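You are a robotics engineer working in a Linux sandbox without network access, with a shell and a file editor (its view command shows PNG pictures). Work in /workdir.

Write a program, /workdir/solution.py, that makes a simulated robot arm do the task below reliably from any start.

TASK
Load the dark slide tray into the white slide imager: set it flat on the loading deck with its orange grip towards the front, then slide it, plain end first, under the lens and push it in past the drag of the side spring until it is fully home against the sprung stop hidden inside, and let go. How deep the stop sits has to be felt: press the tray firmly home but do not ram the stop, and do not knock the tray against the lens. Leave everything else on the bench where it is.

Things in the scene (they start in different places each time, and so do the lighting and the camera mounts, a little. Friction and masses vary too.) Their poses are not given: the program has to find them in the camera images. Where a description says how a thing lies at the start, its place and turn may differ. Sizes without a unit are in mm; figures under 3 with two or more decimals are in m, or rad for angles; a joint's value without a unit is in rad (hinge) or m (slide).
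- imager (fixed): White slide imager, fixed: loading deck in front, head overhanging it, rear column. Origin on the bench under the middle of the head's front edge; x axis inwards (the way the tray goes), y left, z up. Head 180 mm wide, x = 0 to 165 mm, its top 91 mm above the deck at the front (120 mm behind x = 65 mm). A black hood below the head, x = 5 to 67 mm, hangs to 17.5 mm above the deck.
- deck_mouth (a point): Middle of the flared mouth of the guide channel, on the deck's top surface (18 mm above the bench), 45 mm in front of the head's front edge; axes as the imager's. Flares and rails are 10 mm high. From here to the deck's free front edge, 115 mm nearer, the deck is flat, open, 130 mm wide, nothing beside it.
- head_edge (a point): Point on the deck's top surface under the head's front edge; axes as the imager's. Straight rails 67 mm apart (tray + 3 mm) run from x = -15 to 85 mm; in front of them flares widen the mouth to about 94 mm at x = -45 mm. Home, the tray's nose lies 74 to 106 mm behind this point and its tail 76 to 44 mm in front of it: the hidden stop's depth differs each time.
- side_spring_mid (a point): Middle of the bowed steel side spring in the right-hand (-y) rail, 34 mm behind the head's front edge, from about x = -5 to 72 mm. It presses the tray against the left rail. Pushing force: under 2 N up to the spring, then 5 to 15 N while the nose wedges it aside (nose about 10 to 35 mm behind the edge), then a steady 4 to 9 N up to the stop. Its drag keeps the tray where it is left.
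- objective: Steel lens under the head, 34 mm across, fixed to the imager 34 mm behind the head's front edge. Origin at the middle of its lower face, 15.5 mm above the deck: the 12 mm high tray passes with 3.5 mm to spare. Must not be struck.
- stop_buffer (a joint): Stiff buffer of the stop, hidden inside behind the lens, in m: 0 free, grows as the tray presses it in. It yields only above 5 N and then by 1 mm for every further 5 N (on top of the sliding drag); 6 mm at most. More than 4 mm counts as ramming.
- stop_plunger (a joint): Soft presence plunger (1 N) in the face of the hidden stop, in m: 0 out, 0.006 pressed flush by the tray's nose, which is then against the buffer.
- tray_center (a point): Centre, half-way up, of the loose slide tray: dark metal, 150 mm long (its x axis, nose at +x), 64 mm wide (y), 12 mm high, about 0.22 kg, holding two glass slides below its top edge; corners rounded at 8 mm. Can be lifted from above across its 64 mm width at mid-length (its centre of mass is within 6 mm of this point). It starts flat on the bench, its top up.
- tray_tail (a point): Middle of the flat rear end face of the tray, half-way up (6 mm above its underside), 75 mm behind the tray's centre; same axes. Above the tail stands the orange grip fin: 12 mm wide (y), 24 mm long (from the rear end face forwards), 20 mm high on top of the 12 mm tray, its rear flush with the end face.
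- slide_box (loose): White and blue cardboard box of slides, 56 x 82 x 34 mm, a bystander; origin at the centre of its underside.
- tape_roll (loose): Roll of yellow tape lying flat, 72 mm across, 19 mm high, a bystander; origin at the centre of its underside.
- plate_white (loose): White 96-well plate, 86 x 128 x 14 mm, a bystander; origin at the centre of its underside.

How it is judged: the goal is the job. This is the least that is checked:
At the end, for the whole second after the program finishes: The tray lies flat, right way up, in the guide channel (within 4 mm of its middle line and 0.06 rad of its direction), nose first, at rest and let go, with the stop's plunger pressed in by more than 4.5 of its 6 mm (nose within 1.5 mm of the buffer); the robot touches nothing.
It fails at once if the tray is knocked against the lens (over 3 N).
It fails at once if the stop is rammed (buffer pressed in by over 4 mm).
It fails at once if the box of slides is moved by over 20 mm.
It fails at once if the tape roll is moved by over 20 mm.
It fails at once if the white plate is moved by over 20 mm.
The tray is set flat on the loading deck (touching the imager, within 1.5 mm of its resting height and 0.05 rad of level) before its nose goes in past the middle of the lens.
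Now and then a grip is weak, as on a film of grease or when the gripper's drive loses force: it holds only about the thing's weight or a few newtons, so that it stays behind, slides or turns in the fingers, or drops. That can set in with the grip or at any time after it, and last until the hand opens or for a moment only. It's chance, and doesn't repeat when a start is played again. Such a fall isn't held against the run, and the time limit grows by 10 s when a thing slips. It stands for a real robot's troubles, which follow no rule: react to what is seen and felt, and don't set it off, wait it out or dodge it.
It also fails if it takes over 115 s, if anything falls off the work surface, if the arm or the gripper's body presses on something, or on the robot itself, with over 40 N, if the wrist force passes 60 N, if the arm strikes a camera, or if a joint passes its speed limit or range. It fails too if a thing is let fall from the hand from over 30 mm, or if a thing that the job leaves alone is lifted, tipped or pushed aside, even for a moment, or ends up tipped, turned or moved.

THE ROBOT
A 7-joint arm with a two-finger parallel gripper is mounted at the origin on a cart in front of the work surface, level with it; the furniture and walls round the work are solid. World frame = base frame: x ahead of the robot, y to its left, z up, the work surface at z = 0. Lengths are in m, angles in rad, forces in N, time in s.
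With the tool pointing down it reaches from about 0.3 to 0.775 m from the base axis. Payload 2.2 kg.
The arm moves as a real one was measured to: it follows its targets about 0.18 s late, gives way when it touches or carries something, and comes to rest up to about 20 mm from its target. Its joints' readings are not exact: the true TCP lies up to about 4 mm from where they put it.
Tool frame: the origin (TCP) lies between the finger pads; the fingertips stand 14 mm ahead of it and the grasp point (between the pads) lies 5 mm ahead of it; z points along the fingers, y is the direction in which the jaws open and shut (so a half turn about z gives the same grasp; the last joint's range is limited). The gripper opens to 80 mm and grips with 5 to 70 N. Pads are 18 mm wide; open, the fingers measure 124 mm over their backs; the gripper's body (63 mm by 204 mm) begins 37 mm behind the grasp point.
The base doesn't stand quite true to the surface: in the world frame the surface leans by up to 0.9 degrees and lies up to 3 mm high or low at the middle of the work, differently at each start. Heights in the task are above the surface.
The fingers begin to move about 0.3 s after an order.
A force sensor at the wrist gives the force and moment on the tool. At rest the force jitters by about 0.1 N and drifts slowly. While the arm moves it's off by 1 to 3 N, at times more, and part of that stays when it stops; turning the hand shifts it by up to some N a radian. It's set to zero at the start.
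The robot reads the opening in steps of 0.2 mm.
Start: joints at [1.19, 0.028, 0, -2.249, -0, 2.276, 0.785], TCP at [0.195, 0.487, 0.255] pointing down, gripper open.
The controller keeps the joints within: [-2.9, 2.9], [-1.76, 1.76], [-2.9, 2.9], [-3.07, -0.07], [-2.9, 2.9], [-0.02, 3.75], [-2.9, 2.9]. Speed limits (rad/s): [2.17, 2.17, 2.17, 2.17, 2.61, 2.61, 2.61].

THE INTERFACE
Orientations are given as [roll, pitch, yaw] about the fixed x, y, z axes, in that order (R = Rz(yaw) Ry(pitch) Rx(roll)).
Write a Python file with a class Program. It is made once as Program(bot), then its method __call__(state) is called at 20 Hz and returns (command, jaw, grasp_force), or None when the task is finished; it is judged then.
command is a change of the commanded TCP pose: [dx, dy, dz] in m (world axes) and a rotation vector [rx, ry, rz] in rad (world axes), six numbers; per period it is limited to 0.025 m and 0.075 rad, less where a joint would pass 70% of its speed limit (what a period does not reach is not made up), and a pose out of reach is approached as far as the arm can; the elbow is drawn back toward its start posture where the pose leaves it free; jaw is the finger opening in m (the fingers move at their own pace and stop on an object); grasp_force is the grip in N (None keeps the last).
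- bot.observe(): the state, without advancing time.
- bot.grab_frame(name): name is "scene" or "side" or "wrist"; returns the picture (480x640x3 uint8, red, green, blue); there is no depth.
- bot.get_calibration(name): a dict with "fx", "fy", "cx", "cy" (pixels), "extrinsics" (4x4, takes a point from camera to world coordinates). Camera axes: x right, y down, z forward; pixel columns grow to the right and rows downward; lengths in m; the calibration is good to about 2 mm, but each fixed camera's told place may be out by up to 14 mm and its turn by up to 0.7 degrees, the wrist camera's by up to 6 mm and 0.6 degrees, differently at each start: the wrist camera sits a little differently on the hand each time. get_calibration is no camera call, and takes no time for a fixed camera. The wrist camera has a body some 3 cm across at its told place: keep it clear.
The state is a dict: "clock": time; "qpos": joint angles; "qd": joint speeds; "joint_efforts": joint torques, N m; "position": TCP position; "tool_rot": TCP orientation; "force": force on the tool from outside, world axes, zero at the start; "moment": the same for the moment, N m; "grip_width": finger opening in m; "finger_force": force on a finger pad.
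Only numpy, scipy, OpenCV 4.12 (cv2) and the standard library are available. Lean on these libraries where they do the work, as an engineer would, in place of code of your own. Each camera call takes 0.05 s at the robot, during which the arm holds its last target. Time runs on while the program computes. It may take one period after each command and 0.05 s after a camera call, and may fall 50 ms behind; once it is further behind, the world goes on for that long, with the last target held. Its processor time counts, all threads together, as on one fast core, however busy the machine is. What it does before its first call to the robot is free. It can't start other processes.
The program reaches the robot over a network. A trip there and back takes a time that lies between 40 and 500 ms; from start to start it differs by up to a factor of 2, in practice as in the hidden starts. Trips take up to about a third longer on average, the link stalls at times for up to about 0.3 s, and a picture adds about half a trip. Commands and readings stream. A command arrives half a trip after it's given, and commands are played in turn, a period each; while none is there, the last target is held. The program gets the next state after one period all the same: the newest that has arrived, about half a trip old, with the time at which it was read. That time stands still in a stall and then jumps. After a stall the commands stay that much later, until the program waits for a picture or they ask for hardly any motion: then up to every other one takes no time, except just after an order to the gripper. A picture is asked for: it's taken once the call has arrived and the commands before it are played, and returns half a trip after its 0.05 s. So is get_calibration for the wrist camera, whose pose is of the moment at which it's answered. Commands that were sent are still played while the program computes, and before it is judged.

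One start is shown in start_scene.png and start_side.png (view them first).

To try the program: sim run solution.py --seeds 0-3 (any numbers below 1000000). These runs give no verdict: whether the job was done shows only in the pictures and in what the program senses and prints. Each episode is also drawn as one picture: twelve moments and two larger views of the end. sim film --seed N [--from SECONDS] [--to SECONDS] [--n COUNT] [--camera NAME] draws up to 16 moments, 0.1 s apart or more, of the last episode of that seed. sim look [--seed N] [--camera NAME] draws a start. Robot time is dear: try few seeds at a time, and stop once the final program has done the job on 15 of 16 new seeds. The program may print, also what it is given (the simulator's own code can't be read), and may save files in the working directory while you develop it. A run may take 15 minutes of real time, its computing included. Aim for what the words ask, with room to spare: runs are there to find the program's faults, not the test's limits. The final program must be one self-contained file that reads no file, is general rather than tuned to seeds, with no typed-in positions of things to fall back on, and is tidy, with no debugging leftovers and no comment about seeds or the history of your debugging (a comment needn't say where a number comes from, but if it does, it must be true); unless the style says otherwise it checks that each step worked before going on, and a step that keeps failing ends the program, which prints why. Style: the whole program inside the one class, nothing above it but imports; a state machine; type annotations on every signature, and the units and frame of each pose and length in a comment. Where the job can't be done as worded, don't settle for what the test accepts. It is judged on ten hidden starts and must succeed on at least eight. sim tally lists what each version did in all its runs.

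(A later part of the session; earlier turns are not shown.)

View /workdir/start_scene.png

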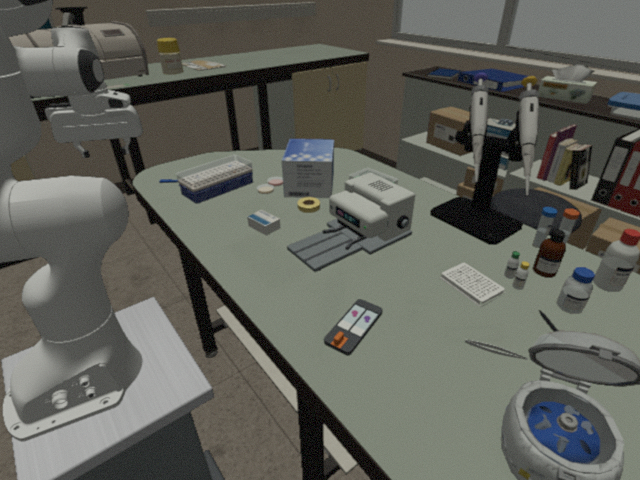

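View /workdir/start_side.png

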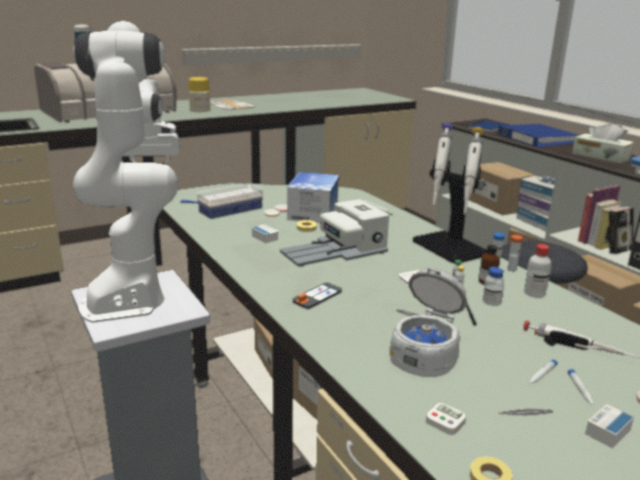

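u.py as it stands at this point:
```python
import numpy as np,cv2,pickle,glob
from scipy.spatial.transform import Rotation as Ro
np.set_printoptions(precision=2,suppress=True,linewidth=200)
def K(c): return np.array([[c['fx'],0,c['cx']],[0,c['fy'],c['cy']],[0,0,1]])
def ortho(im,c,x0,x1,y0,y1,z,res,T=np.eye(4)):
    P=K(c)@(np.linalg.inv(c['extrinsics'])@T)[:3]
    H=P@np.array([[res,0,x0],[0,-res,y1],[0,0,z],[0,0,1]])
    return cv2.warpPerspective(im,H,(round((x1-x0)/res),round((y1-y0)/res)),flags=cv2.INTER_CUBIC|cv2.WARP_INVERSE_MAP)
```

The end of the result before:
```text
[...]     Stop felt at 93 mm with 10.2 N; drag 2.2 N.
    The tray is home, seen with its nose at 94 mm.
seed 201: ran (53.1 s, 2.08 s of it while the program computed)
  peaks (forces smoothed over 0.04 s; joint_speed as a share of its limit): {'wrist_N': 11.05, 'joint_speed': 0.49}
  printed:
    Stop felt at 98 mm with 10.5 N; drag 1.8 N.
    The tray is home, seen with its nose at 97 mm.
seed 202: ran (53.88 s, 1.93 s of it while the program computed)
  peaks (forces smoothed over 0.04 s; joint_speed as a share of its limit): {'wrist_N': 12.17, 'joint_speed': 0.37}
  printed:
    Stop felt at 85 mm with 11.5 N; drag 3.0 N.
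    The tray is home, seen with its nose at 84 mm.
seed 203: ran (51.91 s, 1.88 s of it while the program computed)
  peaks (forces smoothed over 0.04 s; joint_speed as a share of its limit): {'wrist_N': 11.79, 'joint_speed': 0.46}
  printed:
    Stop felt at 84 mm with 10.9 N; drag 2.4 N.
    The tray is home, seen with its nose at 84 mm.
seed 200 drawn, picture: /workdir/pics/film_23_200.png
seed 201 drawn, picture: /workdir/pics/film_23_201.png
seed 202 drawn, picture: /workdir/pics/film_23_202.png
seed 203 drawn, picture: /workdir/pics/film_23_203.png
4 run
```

```bash
cd /workdir; sim run solution.py --seeds 204-207 | grep -v drawn; sim run solution.py --seeds 208-211 | grep -v drawn
```

```text
seed 204: ran (54.67 s, 2.78 s of it while the program computed)
  peaks (forces smoothed over 0.04 s; joint_speed as a share of its limit): {'wrist_N': 11.33, 'joint_speed': 0.61}
  printed:
    Stop felt at 74 mm with 10.2 N; drag 1.9 N.
    The tray is home, seen with its nose at 76 mm.
seed 205: ran (52.48 s, 2.59 s of it while the program computed)
  peaks (forces smoothed over 0.04 s; joint_speed as a share of its limit): {'wrist_N': 12.3, 'joint_speed': 0.59}
  printed:
    Stop felt at 88 mm with 11.6 N; drag 2.9 N.
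    The tray is home, seen with its nose at 89 mm.
seed 206: ran (54.34 s, 3.41 s of it while the program computed)
  peaks (forces smoothed over 0.04 s; joint_speed as a share of its limit): {'wrist_N': 12.38, 'joint_speed': 0.4}
  printed:
    Stop felt at 104 mm with 12.1 N; drag 3.1 N.
    The tray is home, seen with its nose at 104 mm.
seed 207: ran (59.41 s, 1.88 s of it while the program computed)
  peaks (forces smoothed over 0.04 s; joint_speed as a share of its limit): {'wrist_N': 11.58, 'joint_speed': 0.41}
  printed:
    Stop felt at 102 mm with 11.5 N; drag 2.9 N.
    The tray is home, seen with its nose at 100 mm.
4 run
seed 208: ran (53.36 s, 2.16 s of it while the program computed)
  peaks (forces smoothed over 0.04 s; joint_speed as a share of its limit): {'wrist_N': 10.62, 'joint_speed': 0.55}
  printed:
    Stop felt at 105 mm with 9.7 N; drag 1.6 N.
    The tray is home, seen with its nose at 104 mm.
seed 209: ran (54.55 s, 2.1 s of it while the program computed)
  peaks (forces smoothed over 0.04 s; joint_speed as a share of its limit): {'wrist_N': 25.85, 'joint_speed': 0.41}
  printed:
    Stop felt at 79 mm with 10.2 N; drag 1.5 N.
    The tray is home, seen with its nose at 79 mm.
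seed 210: ran (57.15 s, 2.16 s of it while the program computed)
  peaks (forces smoothed over 0.04 s; joint_speed as a share of its limit): {'wrist_N': 11.85, 'joint_speed': 0.36}
  printed:
    Stop felt at 75 mm with 11.3 N; drag 3.0 N.
    The tray is home, seen with its nose at 73 mm.
seed 211: ran (59.35 s, 1.82 s of it while the program computed)
  peaks (forces smoothed over 0.04 s; joint_speed as a share of its limit): {'wrist_N': 11.83, 'joint_speed': 0.41}
  printed:
    Stop felt at 85 mm with 11.6 N; drag 3.4 N.
    The tray is home, seen with its nose at 85 mm.
4 run
```

```bash
cd /workdir; cp $(ls -t pics/film_*_209.png | head -1) m1.png; python mkdev.py; sim run dev.py --seeds 209; python - <<'E'
from u import *
import os
R=pickle.load(open(max(glob.glob('d/run_*'),key=os.path.getmtime),'rb')); L=R['log']; Di=np.linalg.inv(R['deck'])
F=np.array([l[1]['force'] for l in L]); d=np.linalg.norm(F[3:]-F[:-3],axis=1); k=d.argmax()
for n,st,g,b,h,f,nose in L[k-14:k+24]: print('%.2f'%st['clock'],n,(Di@np.r_[h[:3],1])[:3]*1e3,(h-g)*1e3,st['force'],round(st['grip_width'],4))
E
```

View /workdir/m1.png

```text
seed 209: ran (54.23 s, 2.34 s of it while the program computed)
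  peaks (forces smoothed over 0.04 s; joint_speed as a share of its limit): {'wrist_N': 10.99, 'joint_speed': 0.41}
  printed:
    0.0 ['calibrate'] tray/deck [0. 0. 0. 0. 0. 0.] held [0. 0. 0.]
          fit 0.92 [-0.1 -0.3  0.1 -0.  -0.  -2.9]
    0.3 ['survey', 'view_deck'] tray/deck [-168.5  215.2   -6.     0.     0.  1760. ] held [0. 0. 0.]
          fit 1.00 [-1.2  1.7  3.9 -5.4 -9.9 16. ]
    5.4 ['view_tray'] tray/deck [-183.8  228.4   -8.9    0.     0.  1804. ] held [0. 0. 0.]
          fit 1.00 [ 0.4 -0.2 -0.8  1.2 12.8 36.7]
    8.9 ['grasp'] tray/deck [-1.7530e+02  2.0830e+02 -6.8000e+00  1.2000e+00  1.2800e+01  1.7407e+03] held [0. 0. 0.]
    15.1 ['carry'] tray/deck [-1.7530e+02  2.0830e+02 -6.8000e+00  1.2000e+00  1.2800e+01  1.7407e+03] held [ 0.  0. -4.]
          fit 0.93 [ 1.7  0.1  0.4  1.9 -4.8  0.5]
          fit 0.93 [-0.  -0.  -0.   0.9 -4.4  0.5]
    22.3 ['set_down'] tray/deck [-1.7530e+02  2.0830e+02 -6.8000e+00  1.2000e+00  1.2800e+01  1.7407e+03] held [ 1.7  0.  -3.6]
    26.3 ['withdraw'] tray/deck [-116.9   -0.    12.1    0.3   -2.3   -0.5] held [ 1.7  0.  -3.6]
    27.2 ['view_tray'] tray/deck [-116.9   -0.    12.1    0.3   -2.3   -0.5] held [ 1.7  0.  -3.6]
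          fit 0.98 [  0.8   0.3  -0.4 -15.7   8.5  13.5]
    32.8 ['line_up'] tray/deck [-114.5   -2.8   12.   -15.7    8.5   -3.3] held [ 1.7  0.  -3.6]
    37.5 ['push'] tray/deck [-114.5   -2.8   12.   -15.7    8.5   -3.3] held [ 1.7  0.  -3.6]
    Stop felt at 79 mm with 10.7 N; drag 2.0 N.
    47.0 ['release'] tray/deck [ 4.4  0.  12.   0.   0.   0. ] held [ 1.7  0.  -3.6]
    50.5 ['verify'] tray/deck [ 4.4  0.  12.   0.   0.   0. ] held [ 1.7  0.  -3.6]
          fit 1.00 [ 0.7 -0.3 -0.1  0.1 -0.4  3.6]
    The tray is home, seen with its nose at 79 mm.
    deck [ 0.61  -0.033  0.021  0.     0.    -0.204] delay 0.4583
seed 209 drawn, picture: /workdir/pics/film_32_209.png
1 run
24.01 set_down [-124.53   -0.88   26.16] [-4.93  0.12 12.61 -1.05  0.05  0.08] [ 2.36 -1.21 -1.68] 0.0638
24.06 set_down [-124.56   -0.88   25.69] [-4.96  0.13 12.8  -0.94 -0.04  0.08] [ 2.27 -1.35 -1.58] 0.0638
24.11 set_down [-124.48   -0.86   25.21] [-4.88  0.13 12.97 -0.83 -0.11  0.08] [ 1.93 -1.33 -1.59] 0.0638
24.15 set_down [-124.33   -0.83   24.8 ] [-4.72  0.13 13.22 -0.74 -0.19  0.07] [ 2.1  -1.12 -1.61] 0.0638
24.21 set_down [-124.01   -0.76   24.19] [-4.39  0.14 13.26 -0.63 -0.27  0.05] [ 2.25 -1.35 -1.72] 0.0638
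24.25 set_down [-123.72   -0.7    23.73] [-4.09  0.14 13.45 -0.56 -0.34  0.04] [ 2.26 -1.51 -1.71] 0.0638
24.30 set_down [-123.32   -0.63   23.14] [-3.7   0.12 13.52 -0.5  -0.39  0.03] [ 2.29 -1.34 -1.58] 0.0638
24.35 set_down [-122.91   -0.57   22.52] [-3.28  0.1  13.55 -0.46 -0.42  0.04] [ 2.13 -1.24 -1.66] 0.0638
24.41 set_down [-122.41   -0.5    21.76] [-2.78  0.06 13.45 -0.45 -0.4   0.04] [ 2.15 -1.47 -1.7 ] 0.0638
24.46 set_down [-121.98   -0.45   21.1 ] [-2.34  0.02 13.44 -0.46 -0.37  0.04] [ 2.11 -1.49 -1.48] 0.0638
24.51 set_down [-121.55   -0.4    20.42] [-1.92 -0.01 13.41 -0.49 -0.31  0.05] [ 2.17 -1.25 -1.47] 0.0638
24.56 set_down [-121.15   -0.36   19.73] [-1.51 -0.05 13.38 -0.52 -0.26  0.03] [ 1.67 -1.42 -1.52] 0.0638
24.61 set_down [-120.78   -0.3    19.05] [-1.14 -0.07 13.35 -0.55 -0.2   0.03] [ 2.31 -1.41 -1.87] 0.0638
24.66 set_down [-120.45   -0.25   18.36] [-0.8  -0.09 13.32 -0.58 -0.16  0.03] [ 2.28 -1.53 -2.13] 0.0638
24.71 set_down [-120.17   -0.2    17.68] [-0.52 -0.1  13.29 -0.61 -0.11  0.03] [ 2.06 -1.47 -2.13] 0.0638
24.76 set_down [-119.93   -0.17   16.99] [-0.28 -0.12 13.26 -0.63 -0.07  0.02] [ 2.2  -1.61 -1.65] 0.0638
24.81 set_down [-119.75   -0.14   16.32] [-0.1  -0.13 13.25 -0.66 -0.05  0.02] [ 2.   -1.02 -0.39] 0.0638
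24.86 set_down [-119.49   -0.12   16.08] [ 0.16 -0.16 13.66 -0.67 -0.29 -0.12] [ 1.35 -1.24  2.18] 0.0638
24.91 set_down [-119.06   -0.07   16.28] [ 0.59 -0.19 14.52 -0.51 -1.02 -0.26] [ 1.82 -1.1   0.55] 0.0638
24.96 set_down [-118.83   -0.03   16.32] [ 0.82 -0.2  15.2  -0.3  -1.33 -0.28] [ 1.95 -1.17  0.43] 0.0638
25.01 set_down [-118.75   -0.02   16.19] [ 0.9  -0.21 15.74 -0.13 -1.45 -0.31] [ 1.79 -1.25  1.28] 0.0638
25.05 set_down [-118.72   -0.02   16.11] [ 0.94 -0.22 16.31 -0.02 -1.59 -0.38] [ 1.41 -1.18  2.17] 0.0638
25.11 set_down [-118.64   -0.02   16.13] [ 1.02 -0.23 16.98  0.13 -1.95 -0.46] [ 1.56 -1.29  2.22] 0.0638
25.16 set_down [-118.57   -0.01   16.11] [ 1.08 -0.24  8.96  0.28 -2.28 -0.52] [ 1.53 -1.3   2.62] 0.0638
25.20 set_down [-118.52   -0.01   16.07] [ 1.13 -0.24  8.92  0.39 -2.55 -0.56] [ 1.35 -1.24  3.28] 0.0638
25.25 set_down [-118.45   -0.     16.06] [ 1.2  -0.25  8.91  0.53 -2.91 -0.61] [ 1.19 -1.35  3.48] 0.0638
25.31 set_down [-118.39    0.01   16.04] [ 1.27 -0.26  8.89  0.66 -3.26 -0.65] [ 1.19 -1.26  4.11] 0.0638
25.36 set_down [-118.33    0.01   16.03] [ 1.32 -0.26  8.88  0.73 -3.55 -0.68] [ 1.24 -1.25  4.49] 0.0638
25.41 set_down [-118.27    0.02   16.02] [ 1.38 -0.26  8.87  0.78 -3.84 -0.71] [ 1.08 -1.48  4.87] 0.0638
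25.46 set_down [-118.21    0.03   16.01] [ 1.44 -0.26  8.86  0.82 -4.16 -0.73] [ 1.01 -1.35  5.05] 0.0638
25.51 set_down [-118.08    0.05   16.08] [ 1.58 -0.28  8.93  0.68 -4.43 -0.69] [ 1.34 -1.44  3.51] 0.0638
25.56 set_down [-117.88    0.09   16.18] [ 1.78 -0.27  9.03  0.48 -4.82 -0.58] [ 1.65 -1.6   2.44] 0.0638
25.61 set_down [-117.82    0.12   16.21] [ 1.84 -0.26  9.06  0.34 -4.95 -0.42] [ 1.62 -1.45  2.1 ] 0.0638
25.66 set_down [-117.82    0.13   16.21] [ 1.84 -0.25  9.06  0.25 -4.94 -0.28] [ 1.57 -1.5   2.11] 0.0638
25.71 set_down [-117.83    0.16   16.21] [ 1.85 -0.21  9.06  0.27 -4.93 -0.2 ] [ 2.17 -1.41 -0.  ] 0.0649
25.76 set_down [-117.85    0.25   16.2 ] [ 1.84 -0.12  9.05  0.43 -4.86 -0.06] [ 2.3  -1.44  0.36] 0.0686
25.81 set_down [-117.87    0.33   16.19] [ 1.84 -0.04  9.04  0.57 -4.82  0.07] [ 2.21 -1.34  0.19] 0.0729
25.86 set_down [-117.88    0.38   16.18] [ 1.84  0.01  9.03  0.64 -4.78  0.15] [ 2.07 -1.27  0.04] 0.0772
```

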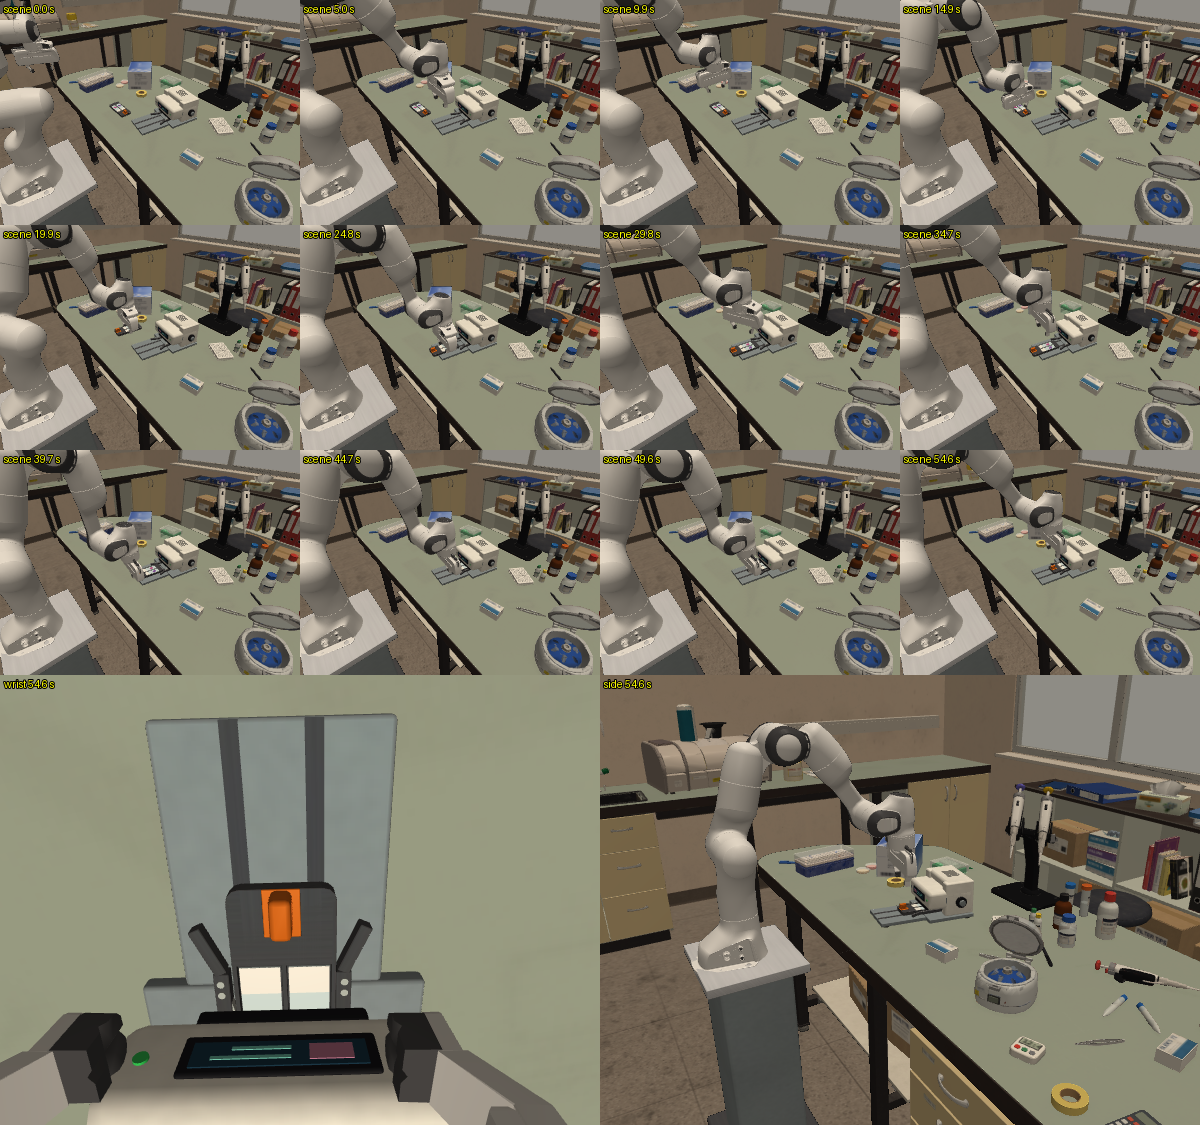

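```bash
cd /workdir; python - <<'E'
from u import *
np.set_printoptions(precision=1)
for f in sorted(glob.glob('d/run_*'))[3:]:
    R=pickle.load(open(f,'rb')); L=R['log']; Di=np.linalg.inv(R['deck'])
    n=np.array([l[0] for l in L]); h=np.array([l[4] for l in L]); g=np.array([l[2] for l in L]); t=np.array([l[1]['clock'] for l in L]); F=np.array([l[1]['force'] for l in L])
    hd=(Di@np.c_[h[:,:3],np.ones(len(h))].T).T*1e3
    i=np.where(n=='grasp')[0]; i=i[:np.argmax(np.r_[np.diff(i),2]>1)+1]; e=(h[i,2]-g[i[-1],2])*1e3; k=np.argmax(e<max(e.min()+.3,-1.)); 
    v=(e[k]-e[k-2])/(t[i[k]]-t[i[k-2]]+1e-9)
    p=(n=='push')&(hd[:,0]>-185)&(hd[:,0]<-155); r=n=='release'; c=(n=='carry')&(abs(hd[:,1])<100)
    print('grasp: min z err %.1f, speed there %.0f, dFz %.1f'%(e.min(),v,(F[i[k]:i[-1],2]-F[i[k-6],2]).max()),'| tips at deck edge %.1f | release min %.1f | carry min z %.0f max x %.0f'%(hd[p,2].min()-14,hd[r,2].min()-14,hd[c,2].min(),hd[c,0].max()))
E
```

```text
grasp: min z err 1.3, speed there -9, dFz 0.5 | tips at deck edge 5.6 | release min 2.8 | carry min z 38 max x -114
grasp: min z err 1.3, speed there -10, dFz 0.3 | tips at deck edge 6.0 | release min 2.3 | carry min z 44 max x -125
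grasp: min z err -0.3, speed there -12, dFz 0.1 | tips at deck edge 5.0 | release min 1.3 | carry min z 43 max x -121
grasp: min z err 1.1, speed there -5, dFz 2.9 | tips at deck edge 5.5 | release min 0.6 | carry min z 43 max x -119
grasp: min z err 1.3, speed there -8, dFz 0.4 | tips at deck edge 5.1 | release min 4.4 | carry min z 39 max x -118
grasp: min z err -2.4, speed there -4, dFz 2.5 | tips at deck edge 5.5 | release min 5.1 | carry min z 17 max x -115
grasp: min z err -0.4, speed there -8, dFz 0.0 | tips at deck edge 6.0 | release min 5.6 | carry min z 16 max x -110
grasp: min z err -0.7, speed there -10, dFz 1.1 | tips at deck edge 5.4 | release min 4.7 | carry min z 42 max x -118
grasp: min z err -0.6, speed there -12, dFz 0.4 | tips at deck edge 5.2 | release min 3.9 | carry min z 34 max x -116
```

```bash
cd /workdir; sim run solution.py --seeds 212-215 | grep -v drawn; sim tally solution.py; python - <<'E'
import cv2,glob,numpy as np
I=[]
for s in range(200,216):
    f=sorted(glob.glob(f'pics/film_*_{s}.png'),key=lambda p:int(p.split('_')[1]))[0]; im=cv2.imread(f)
    a=cv2.resize(im[675:,:600],(240,180)); t=np.vstack([im[:225,:300][45:,60:],im[450:675,900:][45:,60:]]); t=cv2.resize(t,(240,360))
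    c=np.hstack([np.vstack([a,cv2.resize(im[675:,600:],(240,180))]),t]); cv2.putText(c,str(s),(100,20),0,.7,(0,255,255),2); I.append(c)
cv2.imwrite('m.png',np.vstack([np.hstack(I[k:k+4]) for k in range(0,16,4)]))
E
```

View /workdir/m.png

```text
seed 212: ran (48.69 s, 2.88 s of it while the program computed)
  peaks (forces smoothed over 0.04 s; joint_speed as a share of its limit): {'wrist_N': 11.65, 'joint_speed': 0.36}
  printed:
    Stop felt at 83 mm with 10.4 N; drag 2.2 N.
    The tray is home, seen with its nose at 83 mm.
seed 213: ran (51.88 s, 1.9 s of it while the program computed)
  peaks (forces smoothed over 0.04 s; joint_speed as a share of its limit): {'wrist_N': 12.25, 'joint_speed': 0.51}
  printed:
    Stop felt at 86 mm with 11.6 N; drag 2.7 N.
    The tray is home, seen with its nose at 86 mm.
seed 214: ran (48.03 s, 1.84 s of it while the program computed)
  peaks (forces smoothed over 0.04 s; joint_speed as a share of its limit): {'wrist_N': 12.44, 'joint_speed': 0.49}
  printed:
    Stop felt at 90 mm with 11.2 N; drag 3.2 N.
    The tray is home, seen with its nose at 91 mm.
seed 215: ran (48.85 s, 1.72 s of it while the program computed)
  peaks (forces smoothed over 0.04 s; joint_speed as a share of its limit): {'wrist_N': 11.56, 'joint_speed': 0.32}
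  printed:
    Stop felt at 95 mm with 10.7 N; drag 2.0 N.
    The tray is home, seen with its nose at 94 mm.
4 run
version 1, ex1.py: 2 runs, on seeds 0-1; peak wrist force 1 N, highest fall 0 mm, largest shift of a thing to be left alone 0 mm
version 2, ex2.py: 2 runs, on seeds 0-1; peak wrist force 18 N, highest fall 0 mm, largest shift of a thing to be left alone 0 mm
version 3, dev.py: 1 runs, on seeds 0; peak wrist force 19 N, highest fall 0 mm, largest shift of a thing to be left alone 0 mm
version 4, dev.py: 2 runs, on seeds 1-2; peak wrist force 14 N, highest fall 0 mm, largest shift of a thing to be left alone 0 mm
version 5, dev.py: 4 runs, on seeds 3-6; peak wrist force 13 N, highest fall 0 mm, largest shift of a thing to be left alone 0 mm
version 6, dev.py: 2 runs, on seeds 5,7; peak wrist force 12 N, highest fall 15 mm, largest shift of a thing to be left alone 0 mm
version 7, dev.py: 1 runs, on seeds 8; peak wrist force 12 N, highest fall 0 mm, largest shift of a thing to be left alone 0 mm
version 8, dev.py: 1 runs, on seeds 9; peak wrist force 12 N, highest fall 17 mm, largest shift of a thing to be left alone 0 mm
version 9, solution.py: 4 runs, on seeds 100-103; peak wrist force 12 N, highest fall 0 mm, largest shift of a thing to be left alone 0 mm
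version 10, solution.py as it stands: 16 runs, on seeds 200-215; peak wrist force 26 N, highest fall 0 mm, largest shift of a thing to be left alone 0 mm
version 11, dev.py: 1 runs, on seeds 209; peak wrist force 11 N, highest fall 0 mm, largest shift of a thing to be left alone 0 mm
```

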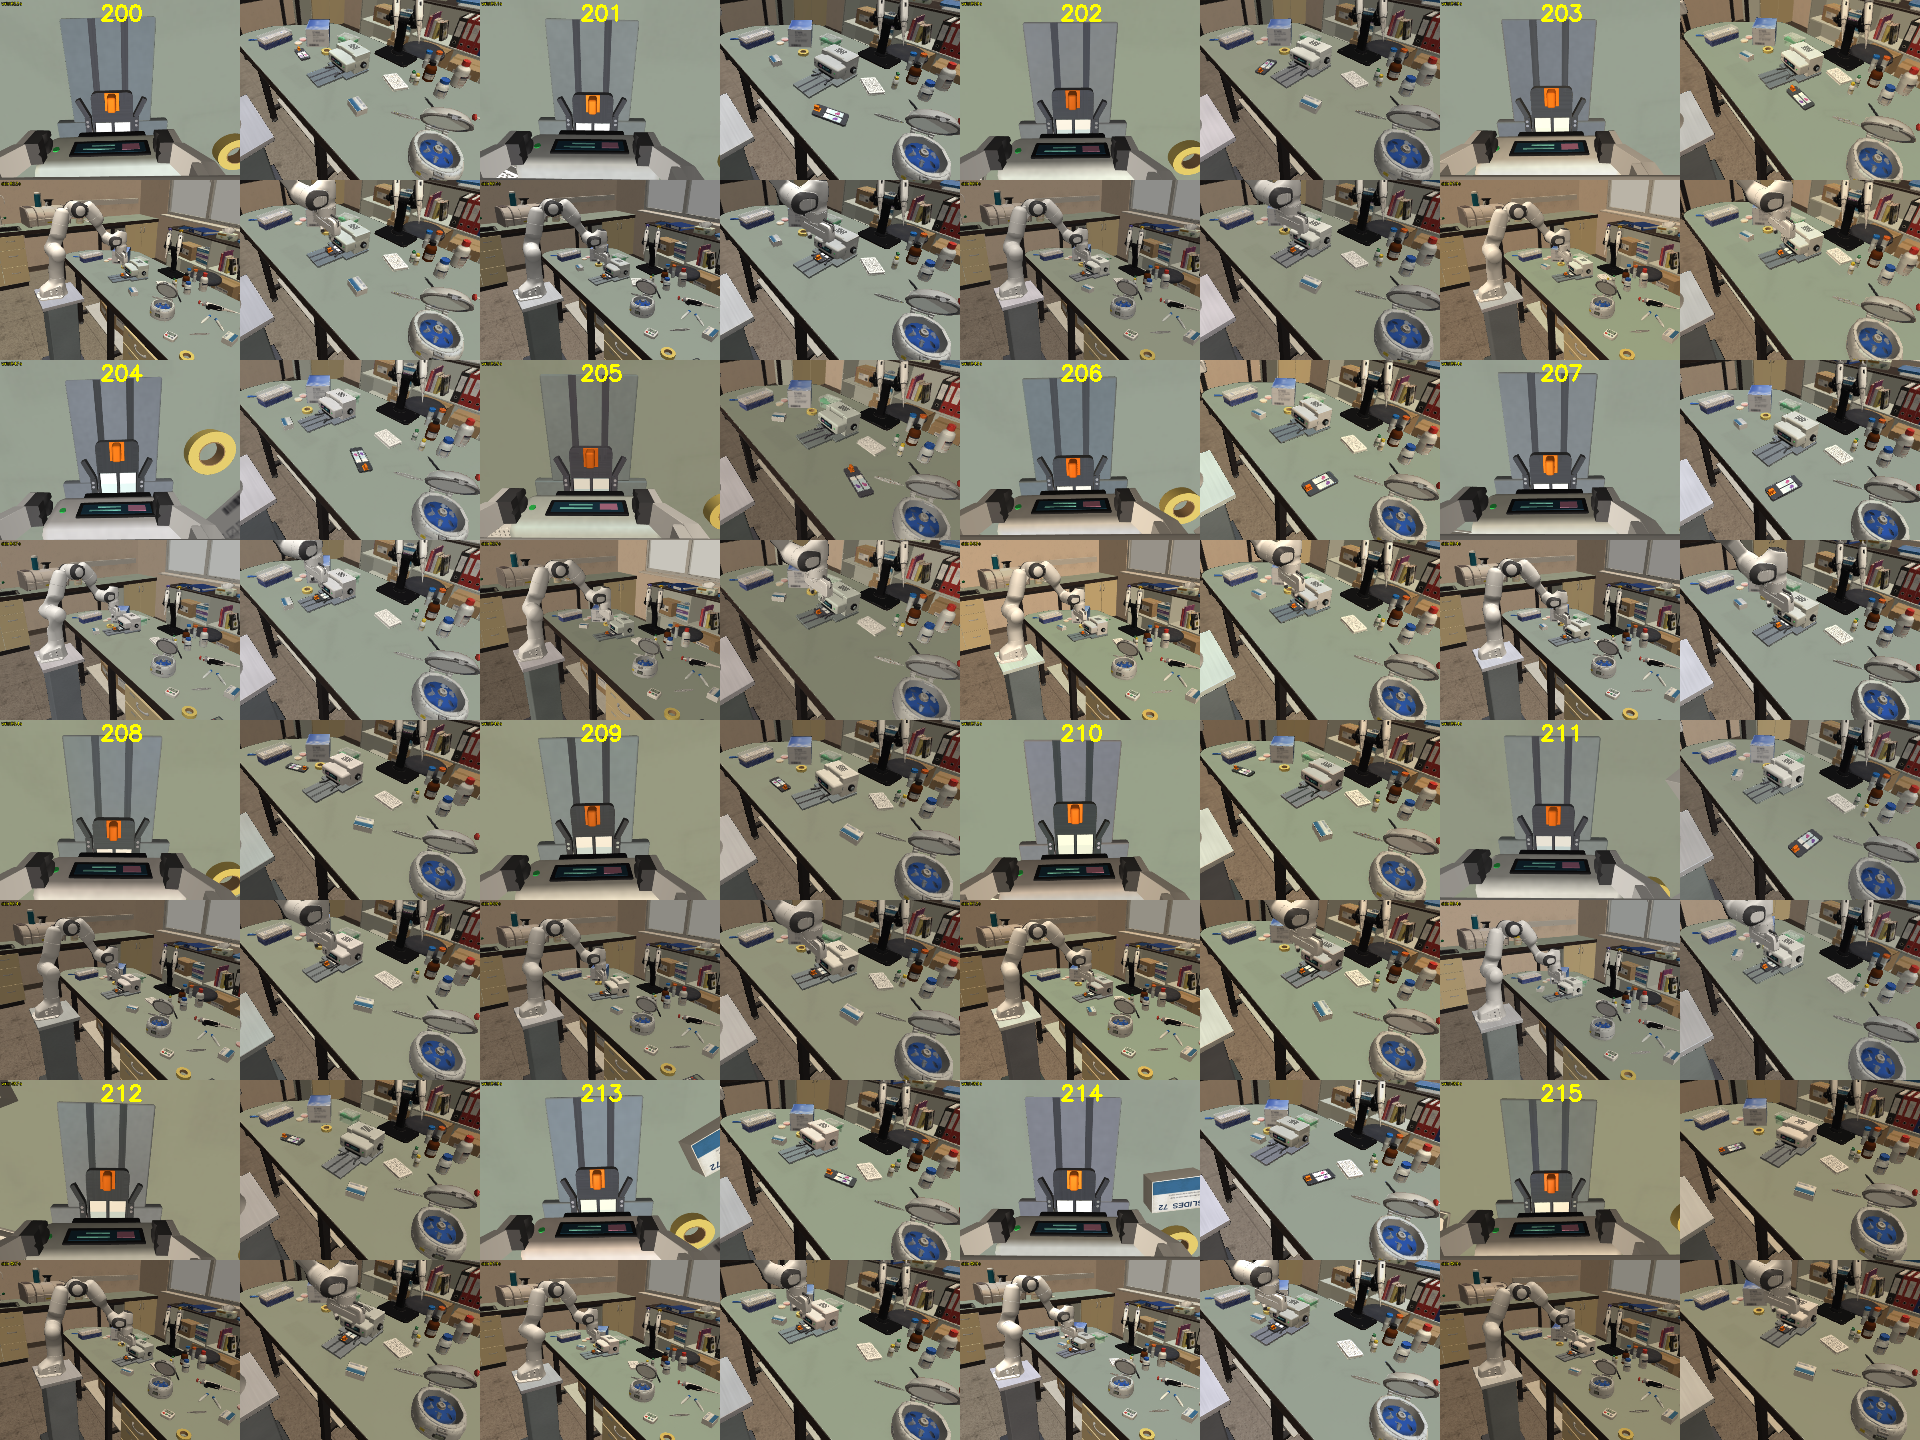

